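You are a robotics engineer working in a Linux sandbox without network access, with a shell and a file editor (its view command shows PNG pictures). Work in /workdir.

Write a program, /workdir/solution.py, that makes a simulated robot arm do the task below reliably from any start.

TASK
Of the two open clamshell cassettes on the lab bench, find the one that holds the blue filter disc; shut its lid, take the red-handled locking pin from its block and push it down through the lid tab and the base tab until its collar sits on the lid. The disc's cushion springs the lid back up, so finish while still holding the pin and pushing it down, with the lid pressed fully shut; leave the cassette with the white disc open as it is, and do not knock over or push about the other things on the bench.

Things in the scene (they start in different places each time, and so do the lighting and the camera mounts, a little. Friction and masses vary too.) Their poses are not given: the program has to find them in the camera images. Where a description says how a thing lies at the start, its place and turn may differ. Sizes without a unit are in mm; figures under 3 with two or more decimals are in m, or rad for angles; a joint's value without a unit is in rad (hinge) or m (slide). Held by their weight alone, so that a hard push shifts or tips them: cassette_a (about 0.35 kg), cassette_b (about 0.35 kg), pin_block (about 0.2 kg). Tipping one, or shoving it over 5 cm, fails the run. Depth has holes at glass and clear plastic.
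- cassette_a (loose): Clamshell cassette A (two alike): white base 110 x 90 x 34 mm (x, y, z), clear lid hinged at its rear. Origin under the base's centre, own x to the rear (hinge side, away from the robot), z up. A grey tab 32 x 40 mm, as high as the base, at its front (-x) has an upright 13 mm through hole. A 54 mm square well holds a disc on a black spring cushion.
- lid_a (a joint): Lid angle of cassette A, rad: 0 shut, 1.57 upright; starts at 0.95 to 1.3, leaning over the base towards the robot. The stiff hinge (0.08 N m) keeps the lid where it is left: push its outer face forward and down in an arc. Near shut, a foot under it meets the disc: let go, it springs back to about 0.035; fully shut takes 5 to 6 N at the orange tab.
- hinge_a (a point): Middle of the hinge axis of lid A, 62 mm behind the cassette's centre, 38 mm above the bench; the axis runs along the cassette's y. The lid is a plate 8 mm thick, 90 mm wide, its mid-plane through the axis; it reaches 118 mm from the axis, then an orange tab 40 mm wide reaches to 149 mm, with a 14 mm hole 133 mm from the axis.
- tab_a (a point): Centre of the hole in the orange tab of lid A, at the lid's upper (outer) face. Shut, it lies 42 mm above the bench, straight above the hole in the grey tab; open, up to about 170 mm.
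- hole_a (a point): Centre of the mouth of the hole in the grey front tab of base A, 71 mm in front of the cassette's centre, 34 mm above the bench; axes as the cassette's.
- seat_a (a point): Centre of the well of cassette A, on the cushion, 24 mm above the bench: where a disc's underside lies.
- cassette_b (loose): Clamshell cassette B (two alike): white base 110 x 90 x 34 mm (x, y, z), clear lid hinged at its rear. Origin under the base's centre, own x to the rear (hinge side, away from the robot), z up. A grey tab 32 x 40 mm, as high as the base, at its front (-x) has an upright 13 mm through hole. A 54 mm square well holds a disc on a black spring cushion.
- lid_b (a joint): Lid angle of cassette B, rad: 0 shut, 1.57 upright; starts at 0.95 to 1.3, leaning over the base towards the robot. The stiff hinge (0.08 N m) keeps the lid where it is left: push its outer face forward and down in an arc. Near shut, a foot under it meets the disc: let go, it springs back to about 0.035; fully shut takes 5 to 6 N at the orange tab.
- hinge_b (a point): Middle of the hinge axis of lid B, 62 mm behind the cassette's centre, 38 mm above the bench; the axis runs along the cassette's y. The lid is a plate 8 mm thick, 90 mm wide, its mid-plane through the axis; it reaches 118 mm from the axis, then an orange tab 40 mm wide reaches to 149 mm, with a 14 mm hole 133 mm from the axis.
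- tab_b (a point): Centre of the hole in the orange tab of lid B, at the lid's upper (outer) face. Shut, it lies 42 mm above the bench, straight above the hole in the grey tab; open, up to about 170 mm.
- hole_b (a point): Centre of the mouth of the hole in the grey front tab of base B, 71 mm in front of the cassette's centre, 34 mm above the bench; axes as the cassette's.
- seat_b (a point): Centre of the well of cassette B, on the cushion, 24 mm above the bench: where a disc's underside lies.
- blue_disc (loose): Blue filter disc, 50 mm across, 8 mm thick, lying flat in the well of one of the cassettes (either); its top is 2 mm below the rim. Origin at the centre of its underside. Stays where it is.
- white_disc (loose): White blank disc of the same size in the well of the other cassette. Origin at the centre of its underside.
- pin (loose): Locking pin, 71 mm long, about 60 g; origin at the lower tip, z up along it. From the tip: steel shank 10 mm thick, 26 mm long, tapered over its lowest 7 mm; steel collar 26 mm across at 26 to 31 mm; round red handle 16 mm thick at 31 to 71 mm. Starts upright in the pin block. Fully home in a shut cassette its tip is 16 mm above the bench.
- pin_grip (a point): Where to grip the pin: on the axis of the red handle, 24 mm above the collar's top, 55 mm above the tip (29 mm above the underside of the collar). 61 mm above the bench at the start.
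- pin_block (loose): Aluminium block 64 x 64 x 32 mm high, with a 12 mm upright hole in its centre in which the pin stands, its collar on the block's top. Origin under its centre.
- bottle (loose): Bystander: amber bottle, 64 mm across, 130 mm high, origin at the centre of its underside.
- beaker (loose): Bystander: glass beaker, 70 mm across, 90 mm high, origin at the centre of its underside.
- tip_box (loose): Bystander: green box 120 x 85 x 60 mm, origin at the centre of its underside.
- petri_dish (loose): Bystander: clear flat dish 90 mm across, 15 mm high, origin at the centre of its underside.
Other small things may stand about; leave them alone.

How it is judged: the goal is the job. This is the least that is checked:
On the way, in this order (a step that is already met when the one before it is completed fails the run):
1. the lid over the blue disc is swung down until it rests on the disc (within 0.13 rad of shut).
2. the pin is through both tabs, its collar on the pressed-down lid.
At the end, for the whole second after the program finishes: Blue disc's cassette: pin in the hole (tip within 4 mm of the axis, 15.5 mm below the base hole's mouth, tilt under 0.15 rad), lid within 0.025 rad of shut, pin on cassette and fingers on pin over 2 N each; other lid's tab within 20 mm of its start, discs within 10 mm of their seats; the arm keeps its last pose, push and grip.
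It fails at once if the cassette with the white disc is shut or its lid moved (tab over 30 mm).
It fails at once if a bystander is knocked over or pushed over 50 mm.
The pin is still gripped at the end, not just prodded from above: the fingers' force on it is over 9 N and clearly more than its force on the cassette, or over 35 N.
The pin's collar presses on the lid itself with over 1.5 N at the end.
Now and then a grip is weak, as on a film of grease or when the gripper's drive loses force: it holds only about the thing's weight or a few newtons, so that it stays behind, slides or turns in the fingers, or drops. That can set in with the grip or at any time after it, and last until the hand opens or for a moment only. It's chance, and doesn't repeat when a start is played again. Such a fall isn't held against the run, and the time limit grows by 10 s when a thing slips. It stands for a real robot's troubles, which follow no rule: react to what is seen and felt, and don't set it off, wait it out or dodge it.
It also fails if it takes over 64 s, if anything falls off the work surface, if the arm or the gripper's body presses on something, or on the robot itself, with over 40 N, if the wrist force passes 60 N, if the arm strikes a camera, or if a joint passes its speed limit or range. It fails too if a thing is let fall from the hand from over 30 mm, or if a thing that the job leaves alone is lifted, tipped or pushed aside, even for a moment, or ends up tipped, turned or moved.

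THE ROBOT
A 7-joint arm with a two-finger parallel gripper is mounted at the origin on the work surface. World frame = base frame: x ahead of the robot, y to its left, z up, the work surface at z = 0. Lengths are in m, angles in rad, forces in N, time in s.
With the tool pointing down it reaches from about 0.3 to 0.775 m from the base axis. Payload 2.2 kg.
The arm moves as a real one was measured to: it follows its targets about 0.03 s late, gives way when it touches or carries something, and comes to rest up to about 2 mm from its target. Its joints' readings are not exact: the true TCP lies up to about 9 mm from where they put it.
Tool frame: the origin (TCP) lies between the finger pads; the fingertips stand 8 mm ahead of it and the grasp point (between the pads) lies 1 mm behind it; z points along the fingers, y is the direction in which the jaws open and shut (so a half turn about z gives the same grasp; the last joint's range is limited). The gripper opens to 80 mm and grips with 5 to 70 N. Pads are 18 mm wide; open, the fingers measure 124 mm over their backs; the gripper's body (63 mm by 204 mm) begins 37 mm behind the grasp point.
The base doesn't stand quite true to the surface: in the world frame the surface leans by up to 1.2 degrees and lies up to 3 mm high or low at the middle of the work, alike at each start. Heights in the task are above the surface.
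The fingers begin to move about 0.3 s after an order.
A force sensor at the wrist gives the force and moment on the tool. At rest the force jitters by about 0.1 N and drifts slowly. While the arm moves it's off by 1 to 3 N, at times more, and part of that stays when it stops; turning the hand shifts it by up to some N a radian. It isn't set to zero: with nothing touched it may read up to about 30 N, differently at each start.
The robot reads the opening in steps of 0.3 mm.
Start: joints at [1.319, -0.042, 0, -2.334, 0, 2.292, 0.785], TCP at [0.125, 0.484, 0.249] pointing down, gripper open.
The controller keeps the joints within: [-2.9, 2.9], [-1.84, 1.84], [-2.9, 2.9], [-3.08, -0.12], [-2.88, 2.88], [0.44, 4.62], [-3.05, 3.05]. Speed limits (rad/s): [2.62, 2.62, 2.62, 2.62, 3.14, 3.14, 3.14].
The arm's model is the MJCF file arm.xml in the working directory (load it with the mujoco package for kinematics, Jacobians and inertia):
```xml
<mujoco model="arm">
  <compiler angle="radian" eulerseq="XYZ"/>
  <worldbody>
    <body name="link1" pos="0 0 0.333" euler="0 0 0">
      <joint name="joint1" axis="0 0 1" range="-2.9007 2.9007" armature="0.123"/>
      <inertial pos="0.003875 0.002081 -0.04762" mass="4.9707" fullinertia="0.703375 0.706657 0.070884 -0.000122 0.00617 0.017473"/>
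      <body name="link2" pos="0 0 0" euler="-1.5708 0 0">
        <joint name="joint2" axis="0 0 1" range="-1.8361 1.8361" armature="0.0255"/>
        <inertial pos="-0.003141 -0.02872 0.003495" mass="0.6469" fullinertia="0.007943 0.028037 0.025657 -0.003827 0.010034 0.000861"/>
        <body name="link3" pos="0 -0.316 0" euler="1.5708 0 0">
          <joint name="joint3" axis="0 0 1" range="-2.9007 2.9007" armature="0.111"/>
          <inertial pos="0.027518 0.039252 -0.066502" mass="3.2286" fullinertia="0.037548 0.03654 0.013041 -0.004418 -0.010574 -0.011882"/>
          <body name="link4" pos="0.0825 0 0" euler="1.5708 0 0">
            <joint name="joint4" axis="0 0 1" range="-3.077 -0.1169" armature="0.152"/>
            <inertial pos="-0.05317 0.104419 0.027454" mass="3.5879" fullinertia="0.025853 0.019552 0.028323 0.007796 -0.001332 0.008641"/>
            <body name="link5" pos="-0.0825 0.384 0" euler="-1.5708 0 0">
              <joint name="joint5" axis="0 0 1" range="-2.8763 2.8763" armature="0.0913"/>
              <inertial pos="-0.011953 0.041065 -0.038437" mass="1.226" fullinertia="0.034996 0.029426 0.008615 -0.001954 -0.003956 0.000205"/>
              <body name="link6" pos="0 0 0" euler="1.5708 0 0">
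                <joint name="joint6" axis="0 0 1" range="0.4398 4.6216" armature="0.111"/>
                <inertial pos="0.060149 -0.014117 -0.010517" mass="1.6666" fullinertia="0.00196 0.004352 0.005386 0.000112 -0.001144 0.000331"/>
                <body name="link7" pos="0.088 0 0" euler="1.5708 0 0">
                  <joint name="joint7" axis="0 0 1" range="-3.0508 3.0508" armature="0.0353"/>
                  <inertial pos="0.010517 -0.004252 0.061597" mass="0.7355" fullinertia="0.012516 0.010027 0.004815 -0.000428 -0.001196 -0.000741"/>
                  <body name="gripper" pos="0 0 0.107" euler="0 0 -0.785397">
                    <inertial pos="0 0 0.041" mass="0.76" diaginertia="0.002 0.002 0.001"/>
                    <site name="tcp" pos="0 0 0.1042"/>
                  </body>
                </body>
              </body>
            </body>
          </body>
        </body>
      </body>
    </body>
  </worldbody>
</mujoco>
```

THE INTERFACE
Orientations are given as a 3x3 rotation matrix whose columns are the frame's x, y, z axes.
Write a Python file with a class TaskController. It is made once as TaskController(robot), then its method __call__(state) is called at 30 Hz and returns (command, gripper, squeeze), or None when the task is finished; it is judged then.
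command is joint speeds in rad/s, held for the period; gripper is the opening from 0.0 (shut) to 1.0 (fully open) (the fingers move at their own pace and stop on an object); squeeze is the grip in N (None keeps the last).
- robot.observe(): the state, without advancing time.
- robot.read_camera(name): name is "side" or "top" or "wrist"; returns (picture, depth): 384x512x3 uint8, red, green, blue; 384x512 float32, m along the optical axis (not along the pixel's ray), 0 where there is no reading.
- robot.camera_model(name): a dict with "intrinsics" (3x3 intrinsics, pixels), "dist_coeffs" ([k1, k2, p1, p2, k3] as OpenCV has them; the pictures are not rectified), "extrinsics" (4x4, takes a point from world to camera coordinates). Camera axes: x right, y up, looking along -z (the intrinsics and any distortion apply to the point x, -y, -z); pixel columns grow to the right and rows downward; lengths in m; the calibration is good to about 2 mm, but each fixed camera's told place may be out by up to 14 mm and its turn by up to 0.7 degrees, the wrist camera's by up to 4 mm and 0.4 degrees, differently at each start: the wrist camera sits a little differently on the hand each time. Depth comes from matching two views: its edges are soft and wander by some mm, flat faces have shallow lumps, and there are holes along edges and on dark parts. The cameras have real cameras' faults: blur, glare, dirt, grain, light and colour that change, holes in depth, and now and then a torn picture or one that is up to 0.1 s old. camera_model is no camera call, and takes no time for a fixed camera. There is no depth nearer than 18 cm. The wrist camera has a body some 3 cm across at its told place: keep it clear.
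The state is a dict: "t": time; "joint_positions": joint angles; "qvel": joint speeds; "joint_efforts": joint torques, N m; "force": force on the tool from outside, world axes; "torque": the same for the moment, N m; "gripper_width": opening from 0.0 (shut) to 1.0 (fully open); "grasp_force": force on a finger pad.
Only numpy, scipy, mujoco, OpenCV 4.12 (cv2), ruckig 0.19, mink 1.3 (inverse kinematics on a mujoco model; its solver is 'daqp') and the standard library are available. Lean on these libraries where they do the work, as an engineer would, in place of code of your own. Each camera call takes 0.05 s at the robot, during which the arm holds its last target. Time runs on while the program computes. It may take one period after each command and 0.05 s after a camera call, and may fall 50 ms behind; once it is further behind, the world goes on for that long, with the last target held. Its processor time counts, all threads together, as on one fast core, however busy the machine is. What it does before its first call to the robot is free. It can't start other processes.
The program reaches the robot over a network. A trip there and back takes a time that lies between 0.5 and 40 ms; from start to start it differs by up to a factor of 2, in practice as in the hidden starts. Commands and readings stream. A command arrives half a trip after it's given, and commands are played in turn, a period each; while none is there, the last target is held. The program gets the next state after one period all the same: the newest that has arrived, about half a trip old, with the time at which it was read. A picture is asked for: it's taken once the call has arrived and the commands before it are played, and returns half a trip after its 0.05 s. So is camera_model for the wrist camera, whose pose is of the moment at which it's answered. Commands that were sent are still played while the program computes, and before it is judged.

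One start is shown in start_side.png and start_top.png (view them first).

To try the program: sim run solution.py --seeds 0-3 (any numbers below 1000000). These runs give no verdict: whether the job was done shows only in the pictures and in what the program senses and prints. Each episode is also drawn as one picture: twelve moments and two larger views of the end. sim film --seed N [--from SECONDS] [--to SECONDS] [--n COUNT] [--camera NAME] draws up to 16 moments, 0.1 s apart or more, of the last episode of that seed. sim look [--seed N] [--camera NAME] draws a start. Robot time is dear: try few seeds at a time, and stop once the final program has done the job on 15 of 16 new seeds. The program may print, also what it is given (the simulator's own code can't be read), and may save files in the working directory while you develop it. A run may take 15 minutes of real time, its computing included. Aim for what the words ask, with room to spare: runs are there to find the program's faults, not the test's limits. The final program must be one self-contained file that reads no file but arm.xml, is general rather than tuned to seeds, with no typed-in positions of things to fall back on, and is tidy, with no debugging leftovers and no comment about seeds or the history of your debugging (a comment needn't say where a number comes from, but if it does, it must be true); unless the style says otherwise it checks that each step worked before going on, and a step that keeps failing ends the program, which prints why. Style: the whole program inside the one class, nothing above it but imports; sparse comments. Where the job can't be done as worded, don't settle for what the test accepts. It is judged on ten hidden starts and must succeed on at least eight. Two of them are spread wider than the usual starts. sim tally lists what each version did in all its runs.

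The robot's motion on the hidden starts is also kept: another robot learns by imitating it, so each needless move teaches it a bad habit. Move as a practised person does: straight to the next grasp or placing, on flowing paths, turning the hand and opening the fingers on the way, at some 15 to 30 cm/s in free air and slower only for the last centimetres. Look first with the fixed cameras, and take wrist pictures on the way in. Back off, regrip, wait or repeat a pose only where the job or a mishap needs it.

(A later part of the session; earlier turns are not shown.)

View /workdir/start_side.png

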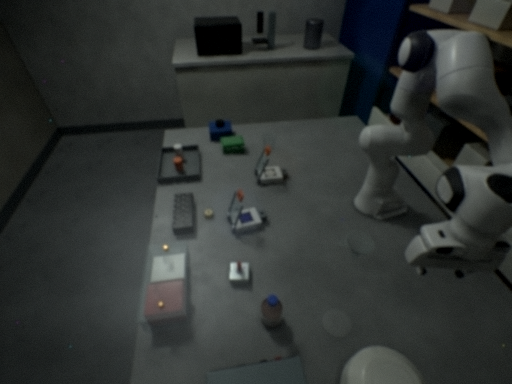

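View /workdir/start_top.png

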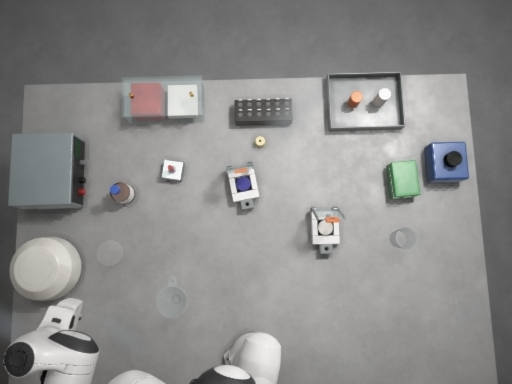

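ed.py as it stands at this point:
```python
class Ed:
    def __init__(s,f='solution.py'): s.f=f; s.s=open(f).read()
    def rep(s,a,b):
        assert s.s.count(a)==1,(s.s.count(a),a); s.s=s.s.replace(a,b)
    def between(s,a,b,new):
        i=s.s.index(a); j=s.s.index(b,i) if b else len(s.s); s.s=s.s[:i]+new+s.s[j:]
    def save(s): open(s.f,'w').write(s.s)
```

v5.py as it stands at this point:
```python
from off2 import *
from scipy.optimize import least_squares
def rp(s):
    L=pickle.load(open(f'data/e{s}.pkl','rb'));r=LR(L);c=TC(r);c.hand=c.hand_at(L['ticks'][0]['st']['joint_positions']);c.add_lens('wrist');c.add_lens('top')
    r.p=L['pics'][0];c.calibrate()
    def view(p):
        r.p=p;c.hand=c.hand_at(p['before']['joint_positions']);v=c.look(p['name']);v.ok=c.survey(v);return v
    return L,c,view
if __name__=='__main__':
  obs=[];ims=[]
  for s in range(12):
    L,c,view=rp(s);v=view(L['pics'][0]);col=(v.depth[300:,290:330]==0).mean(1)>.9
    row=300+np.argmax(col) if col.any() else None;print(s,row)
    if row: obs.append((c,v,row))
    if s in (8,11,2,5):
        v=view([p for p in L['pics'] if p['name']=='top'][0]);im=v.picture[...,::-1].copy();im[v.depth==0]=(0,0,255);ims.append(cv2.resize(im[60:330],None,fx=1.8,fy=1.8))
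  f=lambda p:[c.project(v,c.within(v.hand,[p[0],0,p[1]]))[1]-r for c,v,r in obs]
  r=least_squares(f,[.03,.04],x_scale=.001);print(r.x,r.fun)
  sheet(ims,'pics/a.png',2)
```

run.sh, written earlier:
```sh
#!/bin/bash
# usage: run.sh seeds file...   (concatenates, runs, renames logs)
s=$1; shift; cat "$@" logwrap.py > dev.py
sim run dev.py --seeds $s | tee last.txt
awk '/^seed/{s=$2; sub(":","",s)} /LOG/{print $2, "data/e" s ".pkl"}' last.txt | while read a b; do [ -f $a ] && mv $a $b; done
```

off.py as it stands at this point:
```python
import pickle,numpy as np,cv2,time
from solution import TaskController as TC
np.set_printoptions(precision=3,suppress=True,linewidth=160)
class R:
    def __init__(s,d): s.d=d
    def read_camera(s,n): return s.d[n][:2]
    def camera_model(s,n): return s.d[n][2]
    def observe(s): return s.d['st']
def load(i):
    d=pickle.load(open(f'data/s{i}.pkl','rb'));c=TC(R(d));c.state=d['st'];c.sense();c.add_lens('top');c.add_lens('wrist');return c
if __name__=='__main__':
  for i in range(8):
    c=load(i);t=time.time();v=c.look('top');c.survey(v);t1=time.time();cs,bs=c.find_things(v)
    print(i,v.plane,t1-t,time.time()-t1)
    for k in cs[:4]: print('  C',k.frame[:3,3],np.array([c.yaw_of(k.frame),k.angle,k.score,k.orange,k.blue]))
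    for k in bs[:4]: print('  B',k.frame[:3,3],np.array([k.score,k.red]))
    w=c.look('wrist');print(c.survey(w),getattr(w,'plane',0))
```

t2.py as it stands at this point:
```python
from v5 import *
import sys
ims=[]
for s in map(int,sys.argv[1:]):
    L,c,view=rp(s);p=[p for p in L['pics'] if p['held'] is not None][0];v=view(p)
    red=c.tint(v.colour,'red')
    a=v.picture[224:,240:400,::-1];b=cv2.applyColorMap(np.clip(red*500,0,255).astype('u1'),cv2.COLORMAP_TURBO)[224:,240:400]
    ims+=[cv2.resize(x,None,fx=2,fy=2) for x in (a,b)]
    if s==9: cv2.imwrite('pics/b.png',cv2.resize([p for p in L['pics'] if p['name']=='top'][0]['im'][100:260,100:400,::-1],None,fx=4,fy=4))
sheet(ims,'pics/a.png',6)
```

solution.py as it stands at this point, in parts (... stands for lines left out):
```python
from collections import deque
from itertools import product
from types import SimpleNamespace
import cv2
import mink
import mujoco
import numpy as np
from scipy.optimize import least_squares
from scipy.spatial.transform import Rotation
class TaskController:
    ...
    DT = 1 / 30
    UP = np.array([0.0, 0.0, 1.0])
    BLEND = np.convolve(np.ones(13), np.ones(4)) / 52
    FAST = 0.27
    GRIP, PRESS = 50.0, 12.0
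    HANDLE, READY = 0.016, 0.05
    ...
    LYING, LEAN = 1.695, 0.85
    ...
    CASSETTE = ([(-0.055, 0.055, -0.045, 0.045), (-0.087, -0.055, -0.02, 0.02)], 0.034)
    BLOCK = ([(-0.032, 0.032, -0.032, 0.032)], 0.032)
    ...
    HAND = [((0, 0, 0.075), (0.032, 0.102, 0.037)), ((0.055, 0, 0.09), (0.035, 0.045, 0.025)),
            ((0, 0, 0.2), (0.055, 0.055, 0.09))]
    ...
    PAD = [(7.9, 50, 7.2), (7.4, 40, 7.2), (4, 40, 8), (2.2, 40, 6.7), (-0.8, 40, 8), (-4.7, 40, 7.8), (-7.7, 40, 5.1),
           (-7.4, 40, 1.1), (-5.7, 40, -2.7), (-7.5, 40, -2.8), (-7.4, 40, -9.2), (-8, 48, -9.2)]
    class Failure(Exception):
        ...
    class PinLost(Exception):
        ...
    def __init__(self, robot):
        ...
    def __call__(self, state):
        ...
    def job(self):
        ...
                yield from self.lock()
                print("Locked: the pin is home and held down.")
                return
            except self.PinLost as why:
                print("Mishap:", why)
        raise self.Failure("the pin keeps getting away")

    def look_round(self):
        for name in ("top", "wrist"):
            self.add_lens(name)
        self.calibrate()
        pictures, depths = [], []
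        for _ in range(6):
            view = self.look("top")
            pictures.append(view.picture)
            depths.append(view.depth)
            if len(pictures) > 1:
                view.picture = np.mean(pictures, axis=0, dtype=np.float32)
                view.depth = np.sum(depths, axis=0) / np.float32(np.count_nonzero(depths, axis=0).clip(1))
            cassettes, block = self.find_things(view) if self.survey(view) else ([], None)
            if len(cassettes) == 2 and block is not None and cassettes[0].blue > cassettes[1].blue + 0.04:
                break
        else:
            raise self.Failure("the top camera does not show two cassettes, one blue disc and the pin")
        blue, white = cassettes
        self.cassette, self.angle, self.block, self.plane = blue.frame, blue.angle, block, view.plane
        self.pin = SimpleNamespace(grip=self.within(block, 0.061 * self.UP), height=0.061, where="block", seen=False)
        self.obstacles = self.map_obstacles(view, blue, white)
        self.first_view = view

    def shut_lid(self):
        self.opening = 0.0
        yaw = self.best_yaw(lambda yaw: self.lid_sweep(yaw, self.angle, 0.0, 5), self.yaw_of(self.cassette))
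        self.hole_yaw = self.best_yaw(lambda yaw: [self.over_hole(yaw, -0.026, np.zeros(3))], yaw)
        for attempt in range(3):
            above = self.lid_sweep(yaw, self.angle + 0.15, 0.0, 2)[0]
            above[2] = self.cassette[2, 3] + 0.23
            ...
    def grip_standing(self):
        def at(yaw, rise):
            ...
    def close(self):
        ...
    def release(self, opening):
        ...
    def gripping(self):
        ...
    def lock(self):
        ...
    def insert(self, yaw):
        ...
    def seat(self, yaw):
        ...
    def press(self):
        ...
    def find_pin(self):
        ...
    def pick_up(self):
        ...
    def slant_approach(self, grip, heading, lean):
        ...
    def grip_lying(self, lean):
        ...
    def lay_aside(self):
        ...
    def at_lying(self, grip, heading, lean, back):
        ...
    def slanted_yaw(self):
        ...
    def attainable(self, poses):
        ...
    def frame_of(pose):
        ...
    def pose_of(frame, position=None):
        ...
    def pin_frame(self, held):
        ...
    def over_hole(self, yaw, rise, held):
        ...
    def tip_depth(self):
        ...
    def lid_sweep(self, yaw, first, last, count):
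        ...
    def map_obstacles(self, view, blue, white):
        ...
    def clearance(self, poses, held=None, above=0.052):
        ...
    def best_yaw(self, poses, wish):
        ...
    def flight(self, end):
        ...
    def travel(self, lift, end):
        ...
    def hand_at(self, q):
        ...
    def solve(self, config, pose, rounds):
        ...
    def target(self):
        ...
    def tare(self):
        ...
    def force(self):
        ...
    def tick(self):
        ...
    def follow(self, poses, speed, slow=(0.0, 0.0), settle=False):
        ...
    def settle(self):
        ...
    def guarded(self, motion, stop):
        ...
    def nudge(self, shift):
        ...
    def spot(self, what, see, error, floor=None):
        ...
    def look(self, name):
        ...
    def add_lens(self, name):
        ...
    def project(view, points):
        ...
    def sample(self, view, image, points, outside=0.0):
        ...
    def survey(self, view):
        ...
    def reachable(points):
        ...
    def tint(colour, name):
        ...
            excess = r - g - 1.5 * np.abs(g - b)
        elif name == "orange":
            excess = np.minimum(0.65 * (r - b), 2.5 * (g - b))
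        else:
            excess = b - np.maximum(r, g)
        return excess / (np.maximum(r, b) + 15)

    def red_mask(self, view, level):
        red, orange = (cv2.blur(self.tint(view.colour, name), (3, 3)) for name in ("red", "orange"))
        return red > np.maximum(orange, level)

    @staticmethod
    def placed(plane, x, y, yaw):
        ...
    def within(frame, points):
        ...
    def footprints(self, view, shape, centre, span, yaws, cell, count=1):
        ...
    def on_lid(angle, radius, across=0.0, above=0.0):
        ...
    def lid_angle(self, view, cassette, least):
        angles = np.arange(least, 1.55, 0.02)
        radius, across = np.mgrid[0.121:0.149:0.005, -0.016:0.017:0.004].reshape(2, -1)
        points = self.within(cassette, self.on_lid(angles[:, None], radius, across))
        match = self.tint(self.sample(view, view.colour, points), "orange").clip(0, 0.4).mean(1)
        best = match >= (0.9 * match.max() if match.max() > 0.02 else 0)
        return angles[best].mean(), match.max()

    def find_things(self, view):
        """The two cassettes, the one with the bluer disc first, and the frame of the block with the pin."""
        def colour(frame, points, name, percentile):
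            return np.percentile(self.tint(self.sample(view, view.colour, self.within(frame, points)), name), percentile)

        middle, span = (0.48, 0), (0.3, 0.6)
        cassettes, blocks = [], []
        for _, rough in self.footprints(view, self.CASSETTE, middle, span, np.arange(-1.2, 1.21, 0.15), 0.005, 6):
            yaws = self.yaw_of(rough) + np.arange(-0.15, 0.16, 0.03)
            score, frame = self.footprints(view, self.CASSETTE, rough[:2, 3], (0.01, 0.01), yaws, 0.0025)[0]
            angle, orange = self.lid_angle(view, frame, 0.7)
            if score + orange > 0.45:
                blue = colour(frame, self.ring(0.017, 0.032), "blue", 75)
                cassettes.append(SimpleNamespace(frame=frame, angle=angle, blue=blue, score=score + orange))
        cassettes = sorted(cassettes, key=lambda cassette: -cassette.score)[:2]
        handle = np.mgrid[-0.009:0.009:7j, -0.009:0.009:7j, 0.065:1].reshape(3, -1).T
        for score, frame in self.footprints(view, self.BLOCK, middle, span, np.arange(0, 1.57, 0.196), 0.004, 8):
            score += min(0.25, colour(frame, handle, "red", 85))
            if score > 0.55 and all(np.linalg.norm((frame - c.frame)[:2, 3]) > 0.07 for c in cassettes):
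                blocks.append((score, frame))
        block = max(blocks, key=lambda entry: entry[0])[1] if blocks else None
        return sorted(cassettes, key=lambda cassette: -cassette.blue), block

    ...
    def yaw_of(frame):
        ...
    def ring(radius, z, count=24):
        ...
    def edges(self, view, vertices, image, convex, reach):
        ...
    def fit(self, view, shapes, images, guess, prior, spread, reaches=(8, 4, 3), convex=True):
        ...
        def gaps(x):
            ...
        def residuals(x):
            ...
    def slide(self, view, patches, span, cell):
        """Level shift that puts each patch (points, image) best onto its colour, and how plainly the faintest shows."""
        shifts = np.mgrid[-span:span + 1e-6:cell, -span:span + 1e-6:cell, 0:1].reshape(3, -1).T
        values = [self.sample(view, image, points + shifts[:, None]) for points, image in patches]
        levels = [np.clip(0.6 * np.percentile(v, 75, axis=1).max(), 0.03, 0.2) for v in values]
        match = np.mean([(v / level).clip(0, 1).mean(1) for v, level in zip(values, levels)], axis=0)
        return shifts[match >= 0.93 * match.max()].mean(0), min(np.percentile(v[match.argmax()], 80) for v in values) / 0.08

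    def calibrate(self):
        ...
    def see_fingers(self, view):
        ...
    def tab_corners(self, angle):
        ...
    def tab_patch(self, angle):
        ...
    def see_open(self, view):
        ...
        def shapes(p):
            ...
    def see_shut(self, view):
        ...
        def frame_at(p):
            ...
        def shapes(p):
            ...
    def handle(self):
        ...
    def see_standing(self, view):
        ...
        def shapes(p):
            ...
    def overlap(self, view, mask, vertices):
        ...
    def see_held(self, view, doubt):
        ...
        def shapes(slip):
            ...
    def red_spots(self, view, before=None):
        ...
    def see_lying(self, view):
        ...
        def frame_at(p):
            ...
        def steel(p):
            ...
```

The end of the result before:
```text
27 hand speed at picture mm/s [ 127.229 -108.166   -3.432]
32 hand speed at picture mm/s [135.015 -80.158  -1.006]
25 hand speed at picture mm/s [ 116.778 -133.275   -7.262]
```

```bash
cd /workdir; sim film --seed 32 --from 0 --to 7.5 --n 2 --camera top; python - <<'E'
import cv2,glob,os
f=max(glob.glob('pics/part*'),key=os.path.getmtime);im=cv2.imread(f);print(f,im.shape)
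E
```

```text
picture: /workdir/pics/part_1_32.png
pics/part_1_32.png (450, 1200, 3)
```

```bash
cd /workdir; python - <<'E'
import cv2,numpy as np
im=cv2.imread('pics/part_1_32.png');a,b=im[:,:600],im[:,600:]
cv2.imwrite('pics/a.png',np.hstack([cv2.resize(x[170:290,150:290],None,fx=6,fy=6,interpolation=cv2.INTER_CUBIC) for x in (a,b)]))
E
```

View /workdir/pics/a.png

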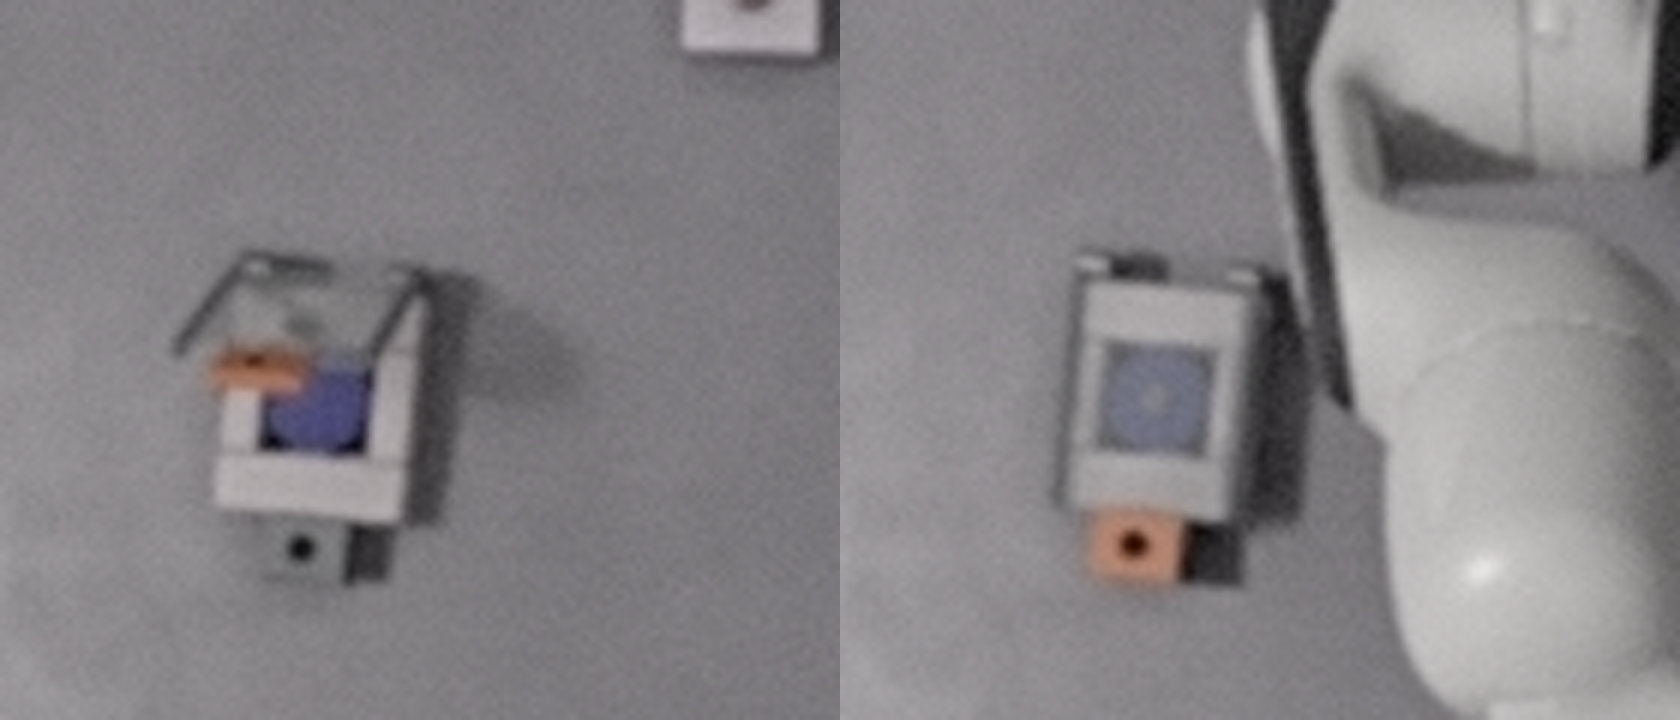

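```bash
cd /workdir; python - <<'E'
from ed import Ed
e=Ed()
e.between("    def look_round","        self.cassette, self.angle, self.block",'''    def look_round(self):
        for name in ("top", "side", "wrist"):
            self.add_lens(name)
        self.calibrate()
        pictures, depths = [], []
        for _ in range(6):
            view = self.look("top")
            pictures.append(view.picture)
            depths.append(view.depth)
            if len(pictures) > 1:
                view.picture = np.mean(pictures, axis=0, dtype=np.float32)
                view.depth = np.sum(depths, axis=0) / np.float32(np.count_nonzero(depths, axis=0).clip(1))
            cassettes, block = self.find_things(view) if self.survey(view) else ([], None)
            if len(cassettes) == 2 and block is not None:
                lead = self.bluer(view, cassettes, 0.03)
                if abs(lead) < 0.08:
                    side = self.look("side")
                    self.survey(side)
                    lead += self.bluer(side, cassettes, 0.05)
                if abs(lead) > 0.04:
                    break
        else:
            raise self.Failure("the fixed cameras do not show two cassettes, one blue disc and the pin")
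        blue, white = cassettes if lead > 0 else cassettes[::-1]
''')
e.s=e.s.replace("lead = self.bluer","margin = self.bluer").replace("abs(lead)","abs(margin)").replace("lead += self.bluer","margin += self.bluer").replace("if lead > 0 else","if margin > 0 else")
e.rep('''        """The two cassettes, the one with the bluer disc first, and the frame of the block with the pin."""
        def colour(frame, points, name, percentile):
            return np.percentile(self.tint(self.sample(view, view.colour, self.within(frame, points)), name), percentile)

''','''        """The two cassettes, and the frame of the block with the pin."""
''')
e.rep('''                blue = colour(frame, self.ring(0.017, 0.032), "blue", 75)
''','')
e.rep("angle=angle, blue=blue, score","angle=angle, score")
e.rep('colour(frame, handle, "red", 85)','np.percentile(self.tint_at(view, frame, handle, "red"), 85)')
e.rep('''        block = max(blocks, key=lambda entry: entry[0])[1] if blocks else None
        return sorted(cassettes, key=lambda cassette: -cassette.blue), block
''','''        return cassettes, max(blocks, key=lambda entry: entry[0])[1] if blocks else None

    def bluer(self, view, cassettes, half):
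        """How much bluer the first cassette's well is than the second's; a lid's tab may hide most of a disc."""
        well = np.mgrid[-half:half:0.003, -half:half:0.003, 0.032:1].reshape(3, -1).T
        first, second = (np.sort(self.tint_at(view, c.frame, well, "blue"))[-25:].mean() for c in cassettes)
        return first - second
''')
e.rep('''    def red_mask''','''    def tint_at(self, view, frame, points, name):
        return self.tint(self.sample(view, view.colour, self.within(frame, points)), name)

    def red_mask''')
e.rep('''        points = self.within(cassette, self.on_lid(angles[:, None], radius, across))
        match = self.tint(self.sample(view, view.colour, points), "orange").clip(0, 0.4).mean(1)''','''        match = self.tint_at(view, cassette, self.on_lid(angles[:, None], radius, across), "orange").clip(0, 0.4).mean(1)''')
e.rep("np.percentile(v[match.argmax()], 80)","np.percentile(v[match.argmax()], 88)")
e.save()
E
cat > t6.py <<'E'
from v5 import *
import glob
for i in range(8):
    d=pickle.load(open(f'data/s{i}.pkl','rb'));c=TC(R(d));c.hand=c.hand_at(d['st']['joint_positions']);c.add_lens('top');c.add_lens('side')
    v=c.look('top');c.survey(v);cs,b=c.find_things(v);w=c.look('side');ok=c.survey(w);print(i,'top %.2f side %.2f'%(c.bluer(v,cs,.03),c.bluer(w,cs,.05)),ok)
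rng=np.random.default_rng(0)
for s in range(33):
    L,c,view=rp(s);top=[p for p in L['pics'] if p['name']=='top'][0];o=[]
    for gain in (1,.5,1.4):
        p=dict(top);p['im']=np.clip(top['im']*gain+(gain<1)*rng.normal(0,1.5,top['im'].shape),0,255).astype('u1');v=view(p);cs,b=c.find_things(v)
        cs.sort(key=lambda k:k.frame[1,3]);o.append('%5.2f %s'%(c.bluer(v,cs,.03),b[:2,3]) if len(cs)==2 and b is not None else 'FAIL')
    print(s,*o,'minscore %.2f'%min(k.score for k in cs))
E
python t6.py
```

```text
0 top -0.31 side -0.60 True
1 top 0.45 side 0.69 True
2 top 0.46 side 0.64 True
3 top -0.48 side -0.54 True
4 top 0.40 side 0.61 True
5 top 0.42 side 0.51 True
6 top -0.45 side -0.51 True
7 top 0.43 side 0.54 True
0 -0.31 [0.676 0.152] -0.28 [0.676 0.152] -0.32 [0.676 0.152] minscore 0.78
1  0.46 [0.556 0.336]  0.37 [0.556 0.336]  0.48 [0.556 0.336] minscore 0.84
2 -0.45 [ 0.468 -0.316] -0.40 [ 0.468 -0.316] -0.47 [ 0.468 -0.316] minscore 0.88
3 -0.48 [0.628 0.104] -0.43 [0.628 0.104] -0.50 [0.628 0.104] minscore 0.86
4  0.40 [ 0.544 -0.168]  0.36 [ 0.544 -0.168]  0.41 [ 0.544 -0.168] minscore 0.84
5  0.42 [ 0.632 -0.108]  0.38 [ 0.632 -0.108]  0.43 [ 0.632 -0.108] minscore 0.78
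6  0.47 [0.476 0.048]  0.40 [0.476 0.048]  0.49 [0.476 0.048] minscore 0.82
7  0.43 [0.54  0.272]  0.39 [0.54  0.272]  0.45 [0.54  0.272] minscore 0.77
8  0.35 [ 0.58  -0.068]  0.21 [ 0.58  -0.068]  0.41 [ 0.58  -0.068] minscore 0.78
9  0.48 [0.532 0.24 ]  0.44 [0.532 0.24 ]  0.46 [0.532 0.24 ] minscore 0.57
10 -0.53 [0.568 0.248] -0.49 [0.568 0.248] -0.51 [0.568 0.248] minscore 0.78
11  0.35 [0.412 0.104]  0.32 [0.412 0.104]  0.32 [0.412 0.104] minscore 0.72
12  0.49 [0.484 0.372]  0.47 [0.484 0.372]  0.51 [0.484 0.372] minscore 0.75
13 -0.46 [0.62  0.224] -0.40 [0.62  0.224] -0.48 [0.62  0.224] minscore 0.84
14  0.33 [0.62  0.276]  0.29 [0.62  0.276]  0.34 [0.62  0.276] minscore 0.83
15  0.34 [0.656 0.004]  0.30 [0.656 0.004]  0.35 [0.656 0.004] minscore 0.85
16 -0.47 [0.668 0.184] -0.41 [0.668 0.184] -0.48 [0.668 0.184] minscore 0.81
17 -0.48 [0.488 0.032] -0.43 [0.488 0.032] -0.49 [0.488 0.032] minscore 0.80
18 -0.47 [ 0.532 -0.052] -0.42 [ 0.532 -0.052] -0.47 [ 0.532 -0.052] minscore 0.70
19 -0.45 [0.6   0.176] -0.39 [0.6   0.176] -0.47 [0.6   0.176] minscore 0.84
20  0.50 [ 0.516 -0.02 ]  0.46 [ 0.516 -0.02 ]  0.48 [ 0.516 -0.02 ] minscore 0.79
21  0.27 [ 0.468 -0.056]  0.22 [ 0.468 -0.056]  0.28 [ 0.468 -0.056] minscore 0.84
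22  0.53 [0.588 0.02 ]  0.46 [0.588 0.02 ]  0.55 [0.588 0.02 ] minscore 0.84
23 -0.47 [ 0.636 -0.272] -0.42 [ 0.636 -0.272] -0.47 [ 0.636 -0.272] minscore 0.88
24  0.37 [ 0.636 -0.236]  0.29 [ 0.636 -0.236]  0.40 [ 0.636 -0.236] minscore 0.82
25 -0.47 [0.48  0.124] -0.43 [0.48  0.124] -0.49 [0.48  0.124] minscore 0.82
26  0.44 [0.608 0.26 ]  0.40 [0.608 0.26 ]  0.45 [0.608 0.26 ] minscore 0.87
27 -0.45 [ 0.592 -0.232] -0.40 [ 0.592 -0.232] -0.45 [ 0.592 -0.232] minscore 0.82
28  0.41 [0.48  0.312]  0.29 [0.48  0.312]  0.44 [0.48  0.312] minscore 0.83
29 -0.48 [ 0.4   -0.292] -0.44 [ 0.4   -0.292] -0.43 [ 0.4   -0.292] minscore 0.85
30  0.37 [ 0.668 -0.012]  0.34 [ 0.668 -0.012]  0.38 [ 0.668 -0.012] minscore 0.88
31  0.51 [0.592 0.264]  0.46 [0.592 0.264]  0.53 [0.592 0.264] minscore 0.78
32 -0.35 [0.676 0.048] -0.25 [0.676 0.048] -0.37 [0.676 0.048] minscore 0.77
```

```bash
cd /workdir; cat > t7.py <<'E'
from v5 import *
import sys
for s in map(int,sys.argv[1:]):
    L=pickle.load(open(f'data/e{s}.pkl','rb'));c=TC(None);c.obstacles=L['obst'];c.plane=np.array([-.012,.016,.003]);best=(1,);qm=9
    for k in L['ticks'][1:-1]:
        q=k['st']['joint_positions'];p=c.pose_of(c.hand_at(q));w=k['st']['gripper_width']*.08;c.opening=w
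        held=np.zeros(3) if k['st']['grasp_force']>20 else None
        best=min(best,(c.clearance([p],held),k['st']['t'],k['tag']));qm=min(qm,np.abs(c.model.jnt_range-q[:,None]).min())
    print(s,'%.0f mm at %.1f %s; joint margin %.2f'%(best[0]*1e3,best[1],best[2],qm))
E
python t7.py 2 3 5 9 10 11 16 23 25 26 27 28 29 30 31 32; ./run.sh 24 solution.py m_hole.py inject.py | grep -v -e LOG -e printed -e drawn; python -m pyflakes solution.py; awk 'length>130' solution.py
```

```text
2 42 mm at 10.7 travel; joint margin 0.67
3 71 mm at 7.8 take_pin; joint margin 0.53
5 74 mm at 5.9 travel; joint margin 0.39
9 31 mm at 6.2 travel; joint margin 0.46
10 39 mm at 5.3 travel; joint margin 0.47
11 43 mm at 8.6 close; joint margin 0.39
16 34 mm at 7.8 close; joint margin 0.53
23 30 mm at 6.7 shut_lid; joint margin 0.58
25 75 mm at 4.3 shut_lid; joint margin 0.45
26 35 mm at 7.2 travel; joint margin 0.40
27 23 mm at 8.5 close; joint margin 0.52
28 48 mm at 6.5 travel; joint margin 0.39
29 35 mm at 11.3 travel; joint margin 0.43
30 35 mm at 9.3 close; joint margin 0.38
31 37 mm at 6.7 travel; joint margin 0.39
32 35 mm at 7.7 close; joint margin 0.59
seed 24: ran (19.62 s, 0.11 s of it while the program computed)
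  peaks (forces smoothed over 0.04 s; joint_speed as a share of its limit): {'wrist_N': 11.57, 'joint_speed': 0.41}
    3.30 cal [-3.1 -2.6  1.2] q0.97 open [523. -91.  -6.] d [  6. -18.   8.] yaw -0.26/-0.30 ang 0.97/1.00 q0.80
    5.15 lid touch dz 2.2 [-2.2  0.2  4.8]
    6.95 pin [ 640. -252.   51.] d [-1.9 -0.8  0.8] q0.90 yaw -0.30
    10.20 hole d [ 0.1 -0.3  0.2] q0.79 yaw -0.30
    10.20 held [0.283 1.039 0.   ] fit [-1.178 -0.099  0.002] q0.57 iou 0.79/0.79 -> [-0.895  0.939  0.002]
    Mishap: the pin has left the fingers
    16.18 pin [457. -75.  69.] d [-1.1  0.6  0.8] q0.90 yaw -0.30
    18.27 press True depth 23.1->27.1 off [ 2.3 -1.3] F [-2.7  1.  11.5] g50
    18.27 held [-0.178  0.756  0.   ] fit [1.071 1.956 0.098] q0.48 iou 0.79/0.79 -> [0.893 2.712 0.098]
    Locked: the pin is home and held down.
1 run
```

```bash
cd /workdir; sim run solution.py --seeds 1000-1007 | tee f1.txt | grep -v -e printed; sim run solution.py --seeds 1008-1015 | tee f2.txt | grep -v printed
```

```text
seed 1000: ran (13.09 s, 0.13 s of it while the program computed)
  peaks (forces smoothed over 0.04 s; joint_speed as a share of its limit): {'wrist_N': 12.07, 'joint_speed': 0.23}
    Locked: the pin is home and held down.
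seed 1001: ran (15.4 s, 0.12 s of it while the program computed)
  peaks (forces smoothed over 0.04 s; joint_speed as a share of its limit): {'wrist_N': 11.79, 'joint_speed': 0.26}
    Locked: the pin is home and held down.
seed 1002: ran (13.54 s, 0.12 s of it while the program computed)
  peaks (forces smoothed over 0.04 s; joint_speed as a share of its limit): {'wrist_N': 11.93, 'joint_speed': 0.19}
    Locked: the pin is home and held down.
seed 1003: ran (15.19 s, 0.13 s of it while the program computed)
  peaks (forces smoothed over 0.04 s; joint_speed as a share of its limit): {'wrist_N': 11.5, 'joint_speed': 0.33}
    Locked: the pin is home and held down.
seed 1004: ran (13.1 s, 0.11 s of it while the program computed)
  peaks (forces smoothed over 0.04 s; joint_speed as a share of its limit): {'wrist_N': 10.82, 'joint_speed': 0.24}
    Locked: the pin is home and held down.
seed 1005: ran (13.77 s, 0.12 s of it while the program computed)
  peaks (forces smoothed over 0.04 s; joint_speed as a share of its limit): {'wrist_N': 12.0, 'joint_speed': 0.26}
    Locked: the pin is home and held down.
seed 1006: ran (14.21 s, 0.12 s of it while the program computed)
  peaks (forces smoothed over 0.04 s; joint_speed as a share of its limit): {'wrist_N': 11.31, 'joint_speed': 0.26}
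    Locked: the pin is home and held down.
seed 1007: ran (14.92 s, 0.13 s of it while the program computed)
  peaks (forces smoothed over 0.04 s; joint_speed as a share of its limit): {'wrist_N': 11.24, 'joint_speed': 0.26}
    Locked: the pin is home and held down.
seed 1000 drawn, picture: /workdir/pics/film_60_1000.png
seed 1001 drawn, picture: /workdir/pics/film_60_1001.png
seed 1002 drawn, picture: /workdir/pics/film_60_1002.png
seed 1003 drawn, picture: /workdir/pics/film_60_1003.png
seed 1004 drawn, picture: /workdir/pics/film_60_1004.png
seed 1005 drawn, picture: /workdir/pics/film_60_1005.png
seed 1006 drawn, picture: /workdir/pics/film_60_1006.png
seed 1007 drawn, picture: /workdir/pics/film_60_1007.png
8 run
seed 1008: ran (15.25 s, 0.12 s of it while the program computed)
  peaks (forces smoothed over 0.04 s; joint_speed as a share of its limit): {'wrist_N': 11.46, 'joint_speed': 0.28}
    Locked: the pin is home and held down.
seed 1009: ran (15.51 s, 0.12 s of it while the program computed)
  peaks (forces smoothed over 0.04 s; joint_speed as a share of its limit): {'wrist_N': 12.11, 'joint_speed': 0.4}
    Locked: the pin is home and held down.
seed 1010: ran (12.89 s, 0.13 s of it while the program computed)
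  peaks (forces smoothed over 0.04 s; joint_speed as a share of its limit): {'wrist_N': 11.72, 'joint_speed': 0.23}
    Locked: the pin is home and held down.
seed 1011: ran (12.42 s, 0.13 s of it while the program computed)
  peaks (forces smoothed over 0.04 s; joint_speed as a share of its limit): {'wrist_N': 11.7, 'joint_speed': 0.25}
    Locked: the pin is home and held down.
seed 1012: ran (15.47 s, 0.12 s of it while the program computed)
  peaks (forces smoothed over 0.04 s; joint_speed as a share of its limit): {'wrist_N': 11.46, 'joint_speed': 0.28}
    Locked: the pin is home and held down.
seed 1013: ran (13.87 s, 0.12 s of it while the program computed)
  peaks (forces smoothed over 0.04 s; joint_speed as a share of its limit): {'wrist_N': 11.19, 'joint_speed': 0.24}
    Locked: the pin is home and held down.
seed 1014: ran (14.51 s, 0.12 s of it while the program computed)
  peaks (forces smoothed over 0.04 s; joint_speed as a share of its limit): {'wrist_N': 10.6, 'joint_speed': 0.24}
    Locked: the pin is home and held down.
seed 1015: ran (13.76 s, 0.13 s of it while the program computed)
  peaks (forces smoothed over 0.04 s; joint_speed as a share of its limit): {'wrist_N': 11.43, 'joint_speed': 0.36}
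    Locked: the pin is home and held down.
seed 1008 drawn, picture: /workdir/pics/film_68_1008.png
seed 1009 drawn, picture: /workdir/pics/film_68_1009.png
seed 1010 drawn, picture: /workdir/pics/film_68_1010.png
seed 1011 drawn, picture: /workdir/pics/film_68_1011.png
seed 1012 drawn, picture: /workdir/pics/film_68_1012.png
seed 1013 drawn, picture: /workdir/pics/film_68_1013.png
seed 1014 drawn, picture: /workdir/pics/film_68_1014.png
seed 1015 drawn, picture: /workdir/pics/film_68_1015.png
8 run
```

```bash
cd /workdir; for s in $(seq 1000 1015); do f=$(sim film --seed $s --from 0 --to 60 --n 2 --camera top | awk '{print $NF}'); cp $f data/top_$s.png; done; python - <<'E'
import cv2,glob,numpy as np
W=[];D=[]
for s in range(1000,1016):
    im=cv2.imread(glob.glob(f'pics/film_*_{s}.png')[0]);w=cv2.resize(im[675:,:600],(480,360));cv2.putText(w,str(s),(5,40),0,.8,(0,255,255),2);W.append(w)
    t=cv2.imread(f'data/top_{s}.png');a,b=t[70:320,60:560],t[70:320,660:1160]
    ga,gb=(cv2.cvtColor(x,cv2.COLOR_BGR2GRAY).astype(float) for x in (a,b));k=130/np.median(ga);gb*=np.median(ga)/np.median(gb)
    D.append(np.clip(np.dstack([gb,gb,ga])*k,0,255).astype('u1'))
cv2.imwrite('pics/a.png',np.vstack([np.hstack(W[i:i+4]) for i in range(0,16,4)]))
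cv2.imwrite('pics/b.png',np.vstack([np.hstack(D[i:i+4]) for i in range(0,16,4)]))
E
sim tally | tail -30
```

View /workdir/pics/a.png

View /workdir/pics/b.png

```text
versions 1-4: 22 runs
version 5, dev.py: 4 runs, on seeds 1,4,6-7; peak wrist force 12 N, highest fall 87 mm, largest shift of a thing to be left alone 2 mm
version 6, dev.py: 4 runs, on seeds 1,4,6,12; peak wrist force 13 N, highest fall 134 mm, largest shift of a thing to be left alone 1 mm
version 7, dev.py: 2 runs, on seeds 13-14; peak wrist force 13 N, highest fall 79 mm, largest shift of a thing to be left alone 1 mm
version 8, dev.py: 1 runs, on seeds 15; peak wrist force 12 N, highest fall 3 mm, largest shift of a thing to be left alone 1 mm
version 9, dev.py: 1 runs, on seeds 16; peak wrist force 12 N, highest fall 0 mm, largest shift of a thing to be left alone 1 mm
version 10, dev.py: 4 runs, on seeds 17-20; peak wrist force 12 N, highest fall 0 mm, largest shift of a thing to be left alone 2 mm
version 11, dev.py: 3 runs, on seeds 12,21-22; peak wrist force 12 N, highest fall 75 mm, largest shift of a thing to be left alone 1 mm
version 12, dev.py: 1 runs, on seeds 23; peak wrist force 11 N, highest fall 0 mm, largest shift of a thing to be left alone 1 mm
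version 13, dev.py: 1 runs, on seeds 24; peak wrist force 0 N, highest fall 0 mm, largest shift of a thing to be left alone 0 mm
version 14, dev.py: 8 runs, on seeds 25-32; peak wrist force 12 N, highest fall 0 mm, largest shift of a thing to be left alone 1 mm
version 15, dev.py: 1 runs, on seeds 24; peak wrist force 12 N, highest fall 5 mm, largest shift of a thing to be left alone 1 mm
version 16, solution.py as it stands: 16 runs, on seeds 1000-1015; peak wrist force 12 N, highest fall 0 mm, largest shift of a thing to be left alone 1 mm
```

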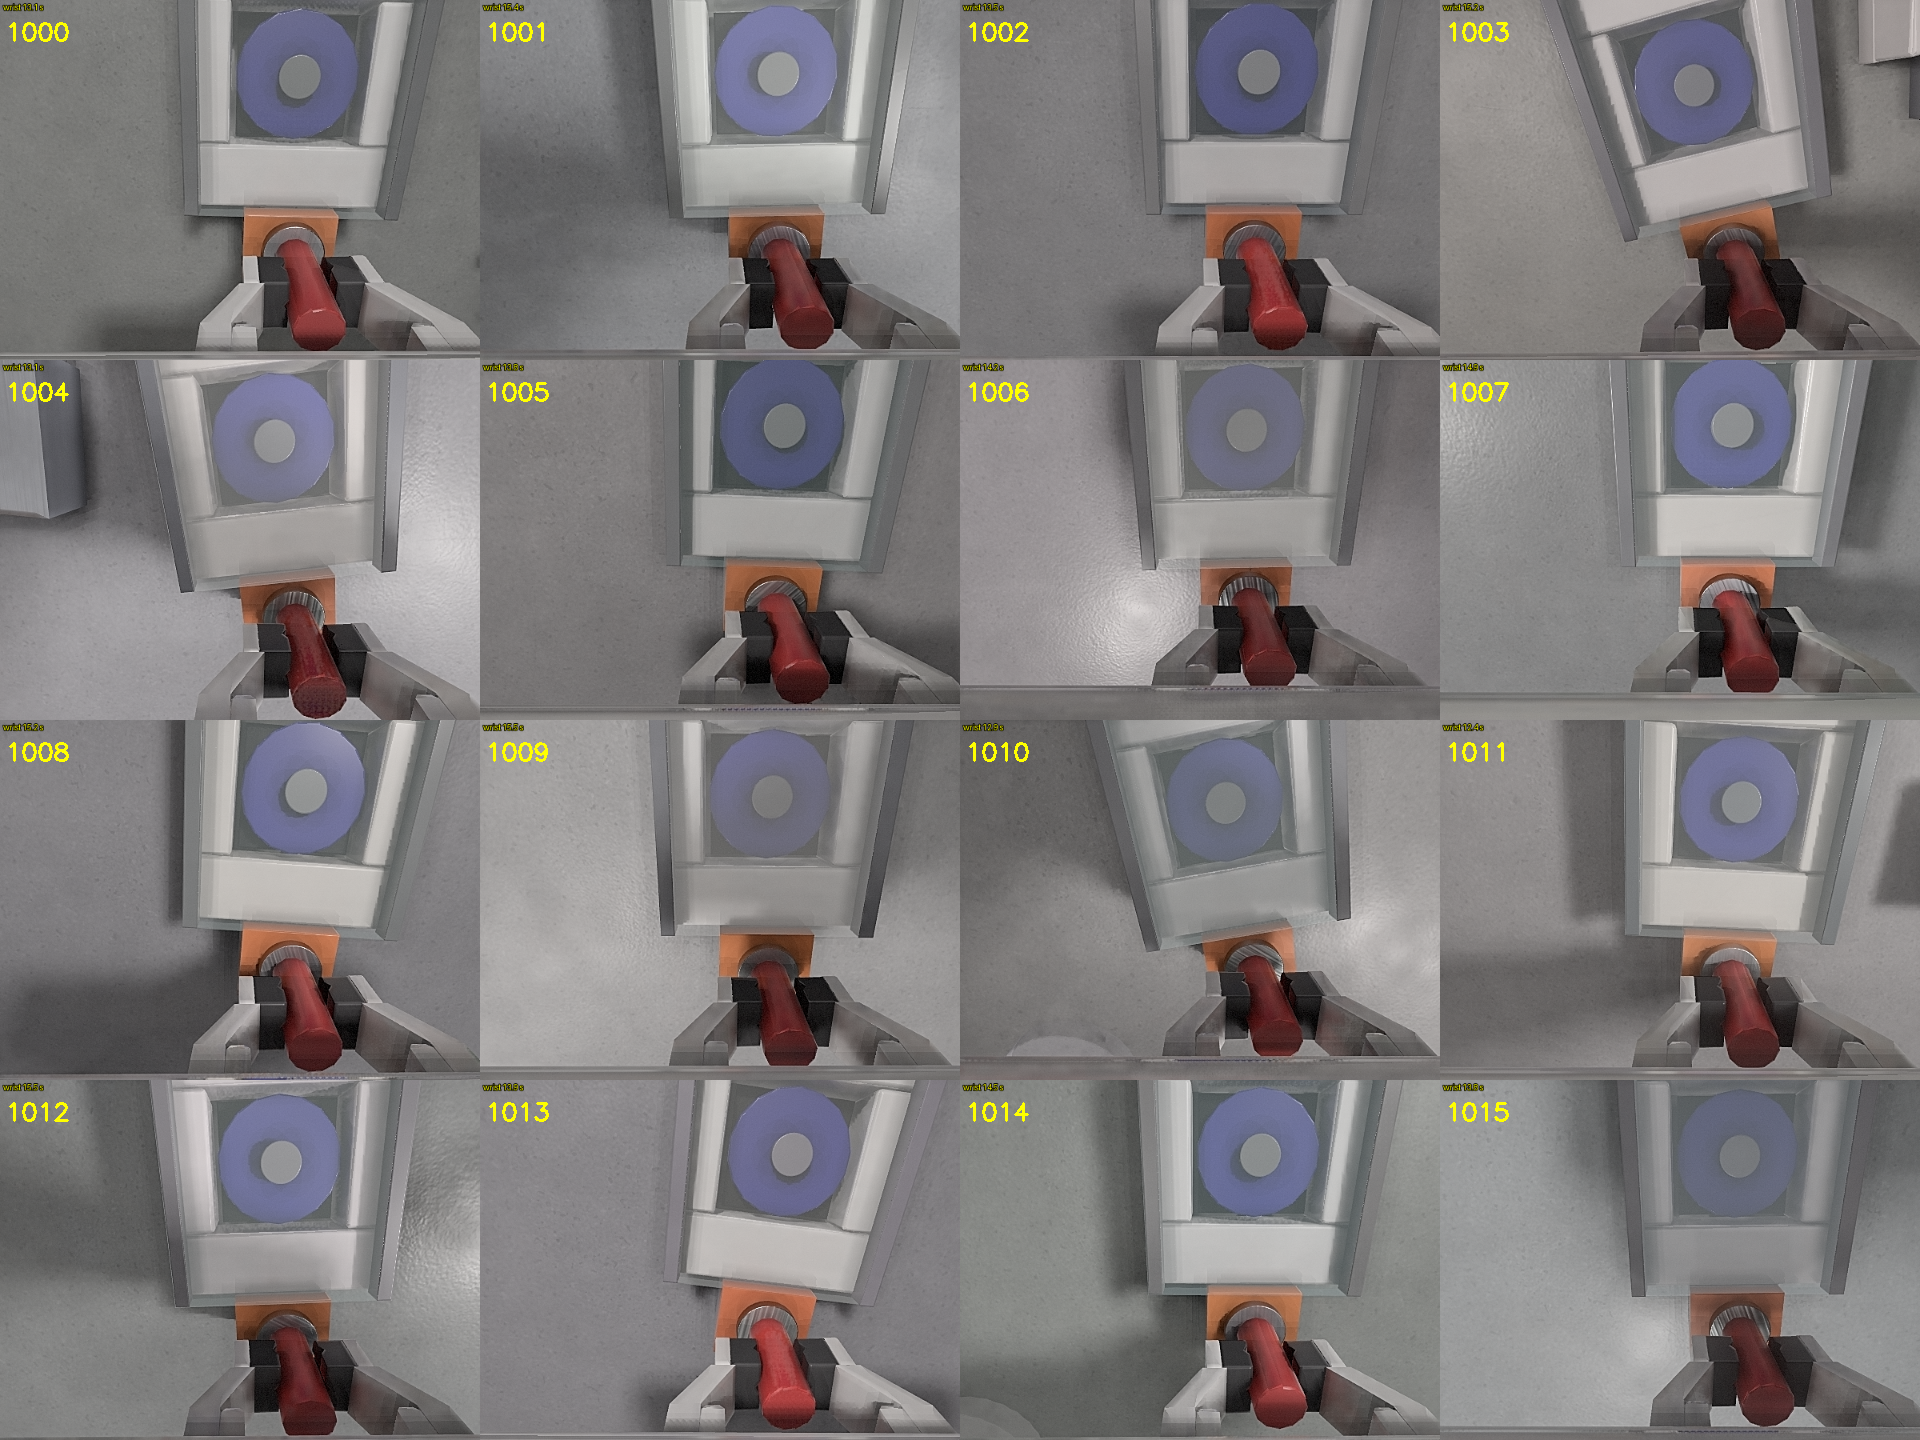

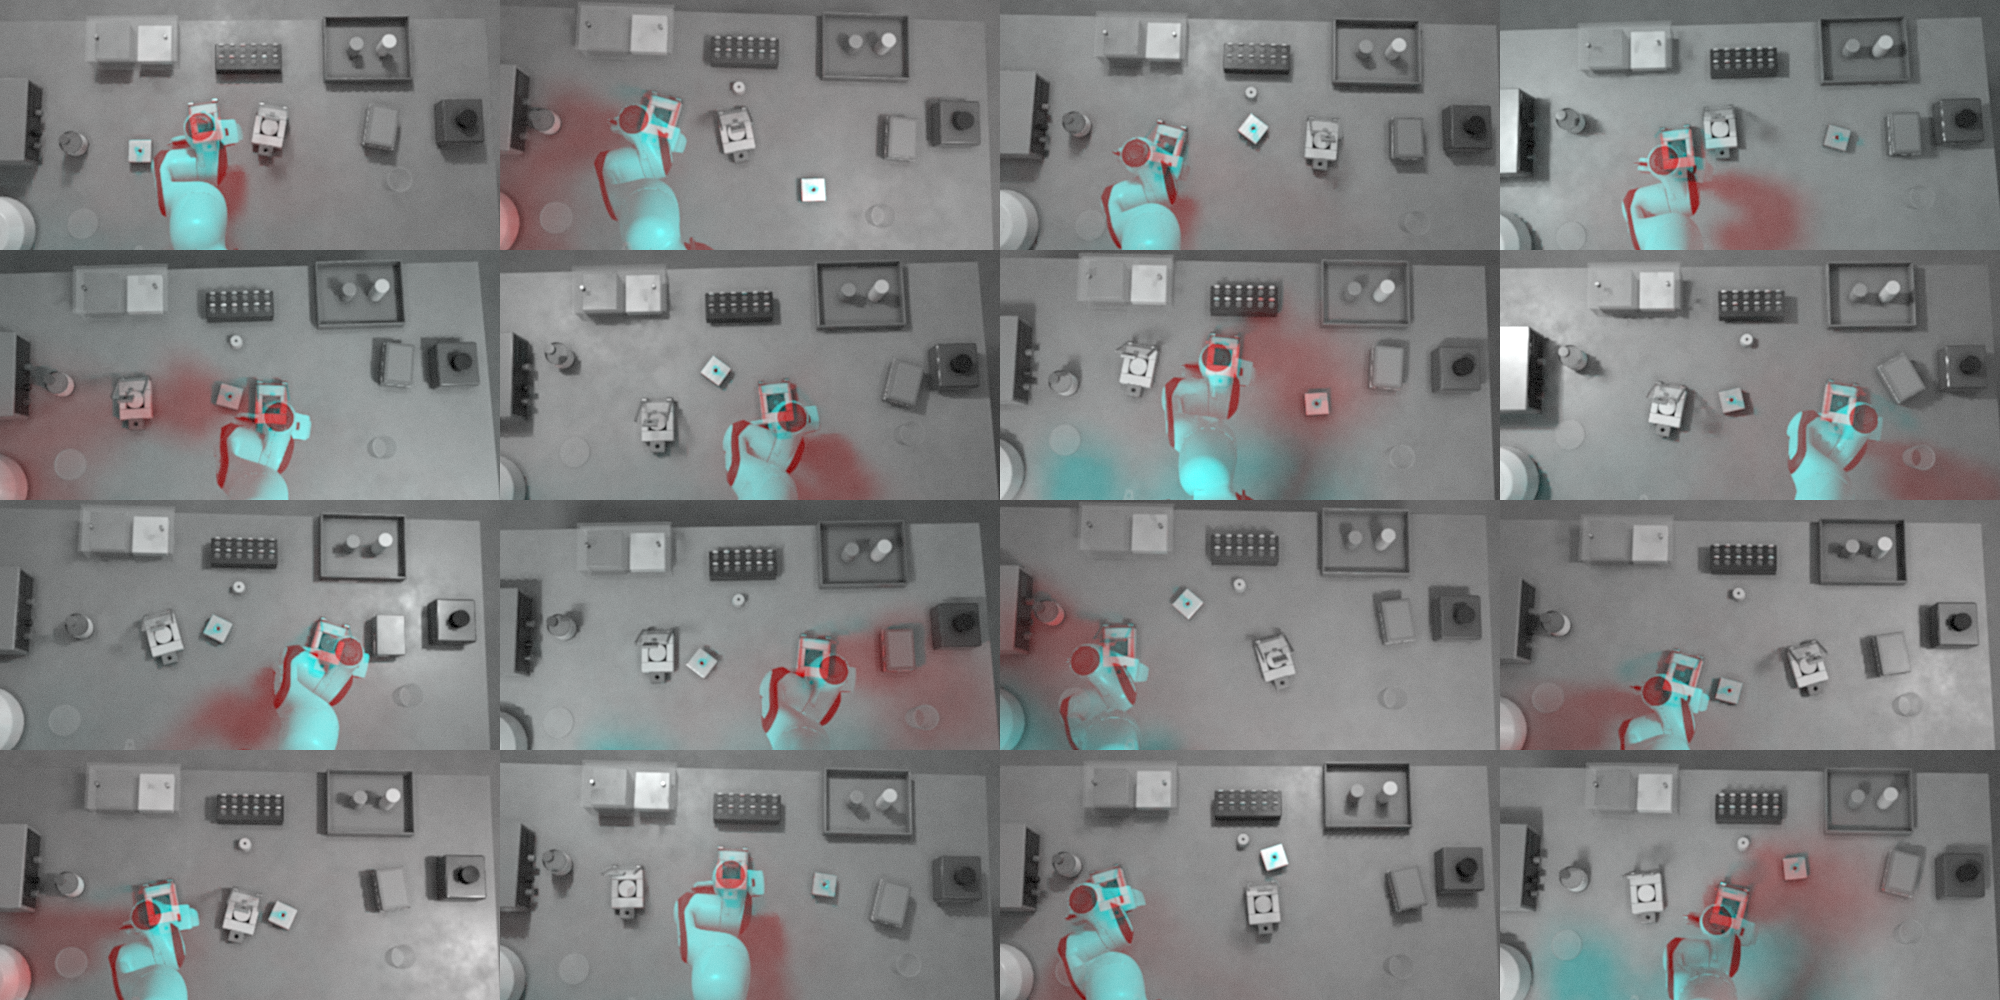

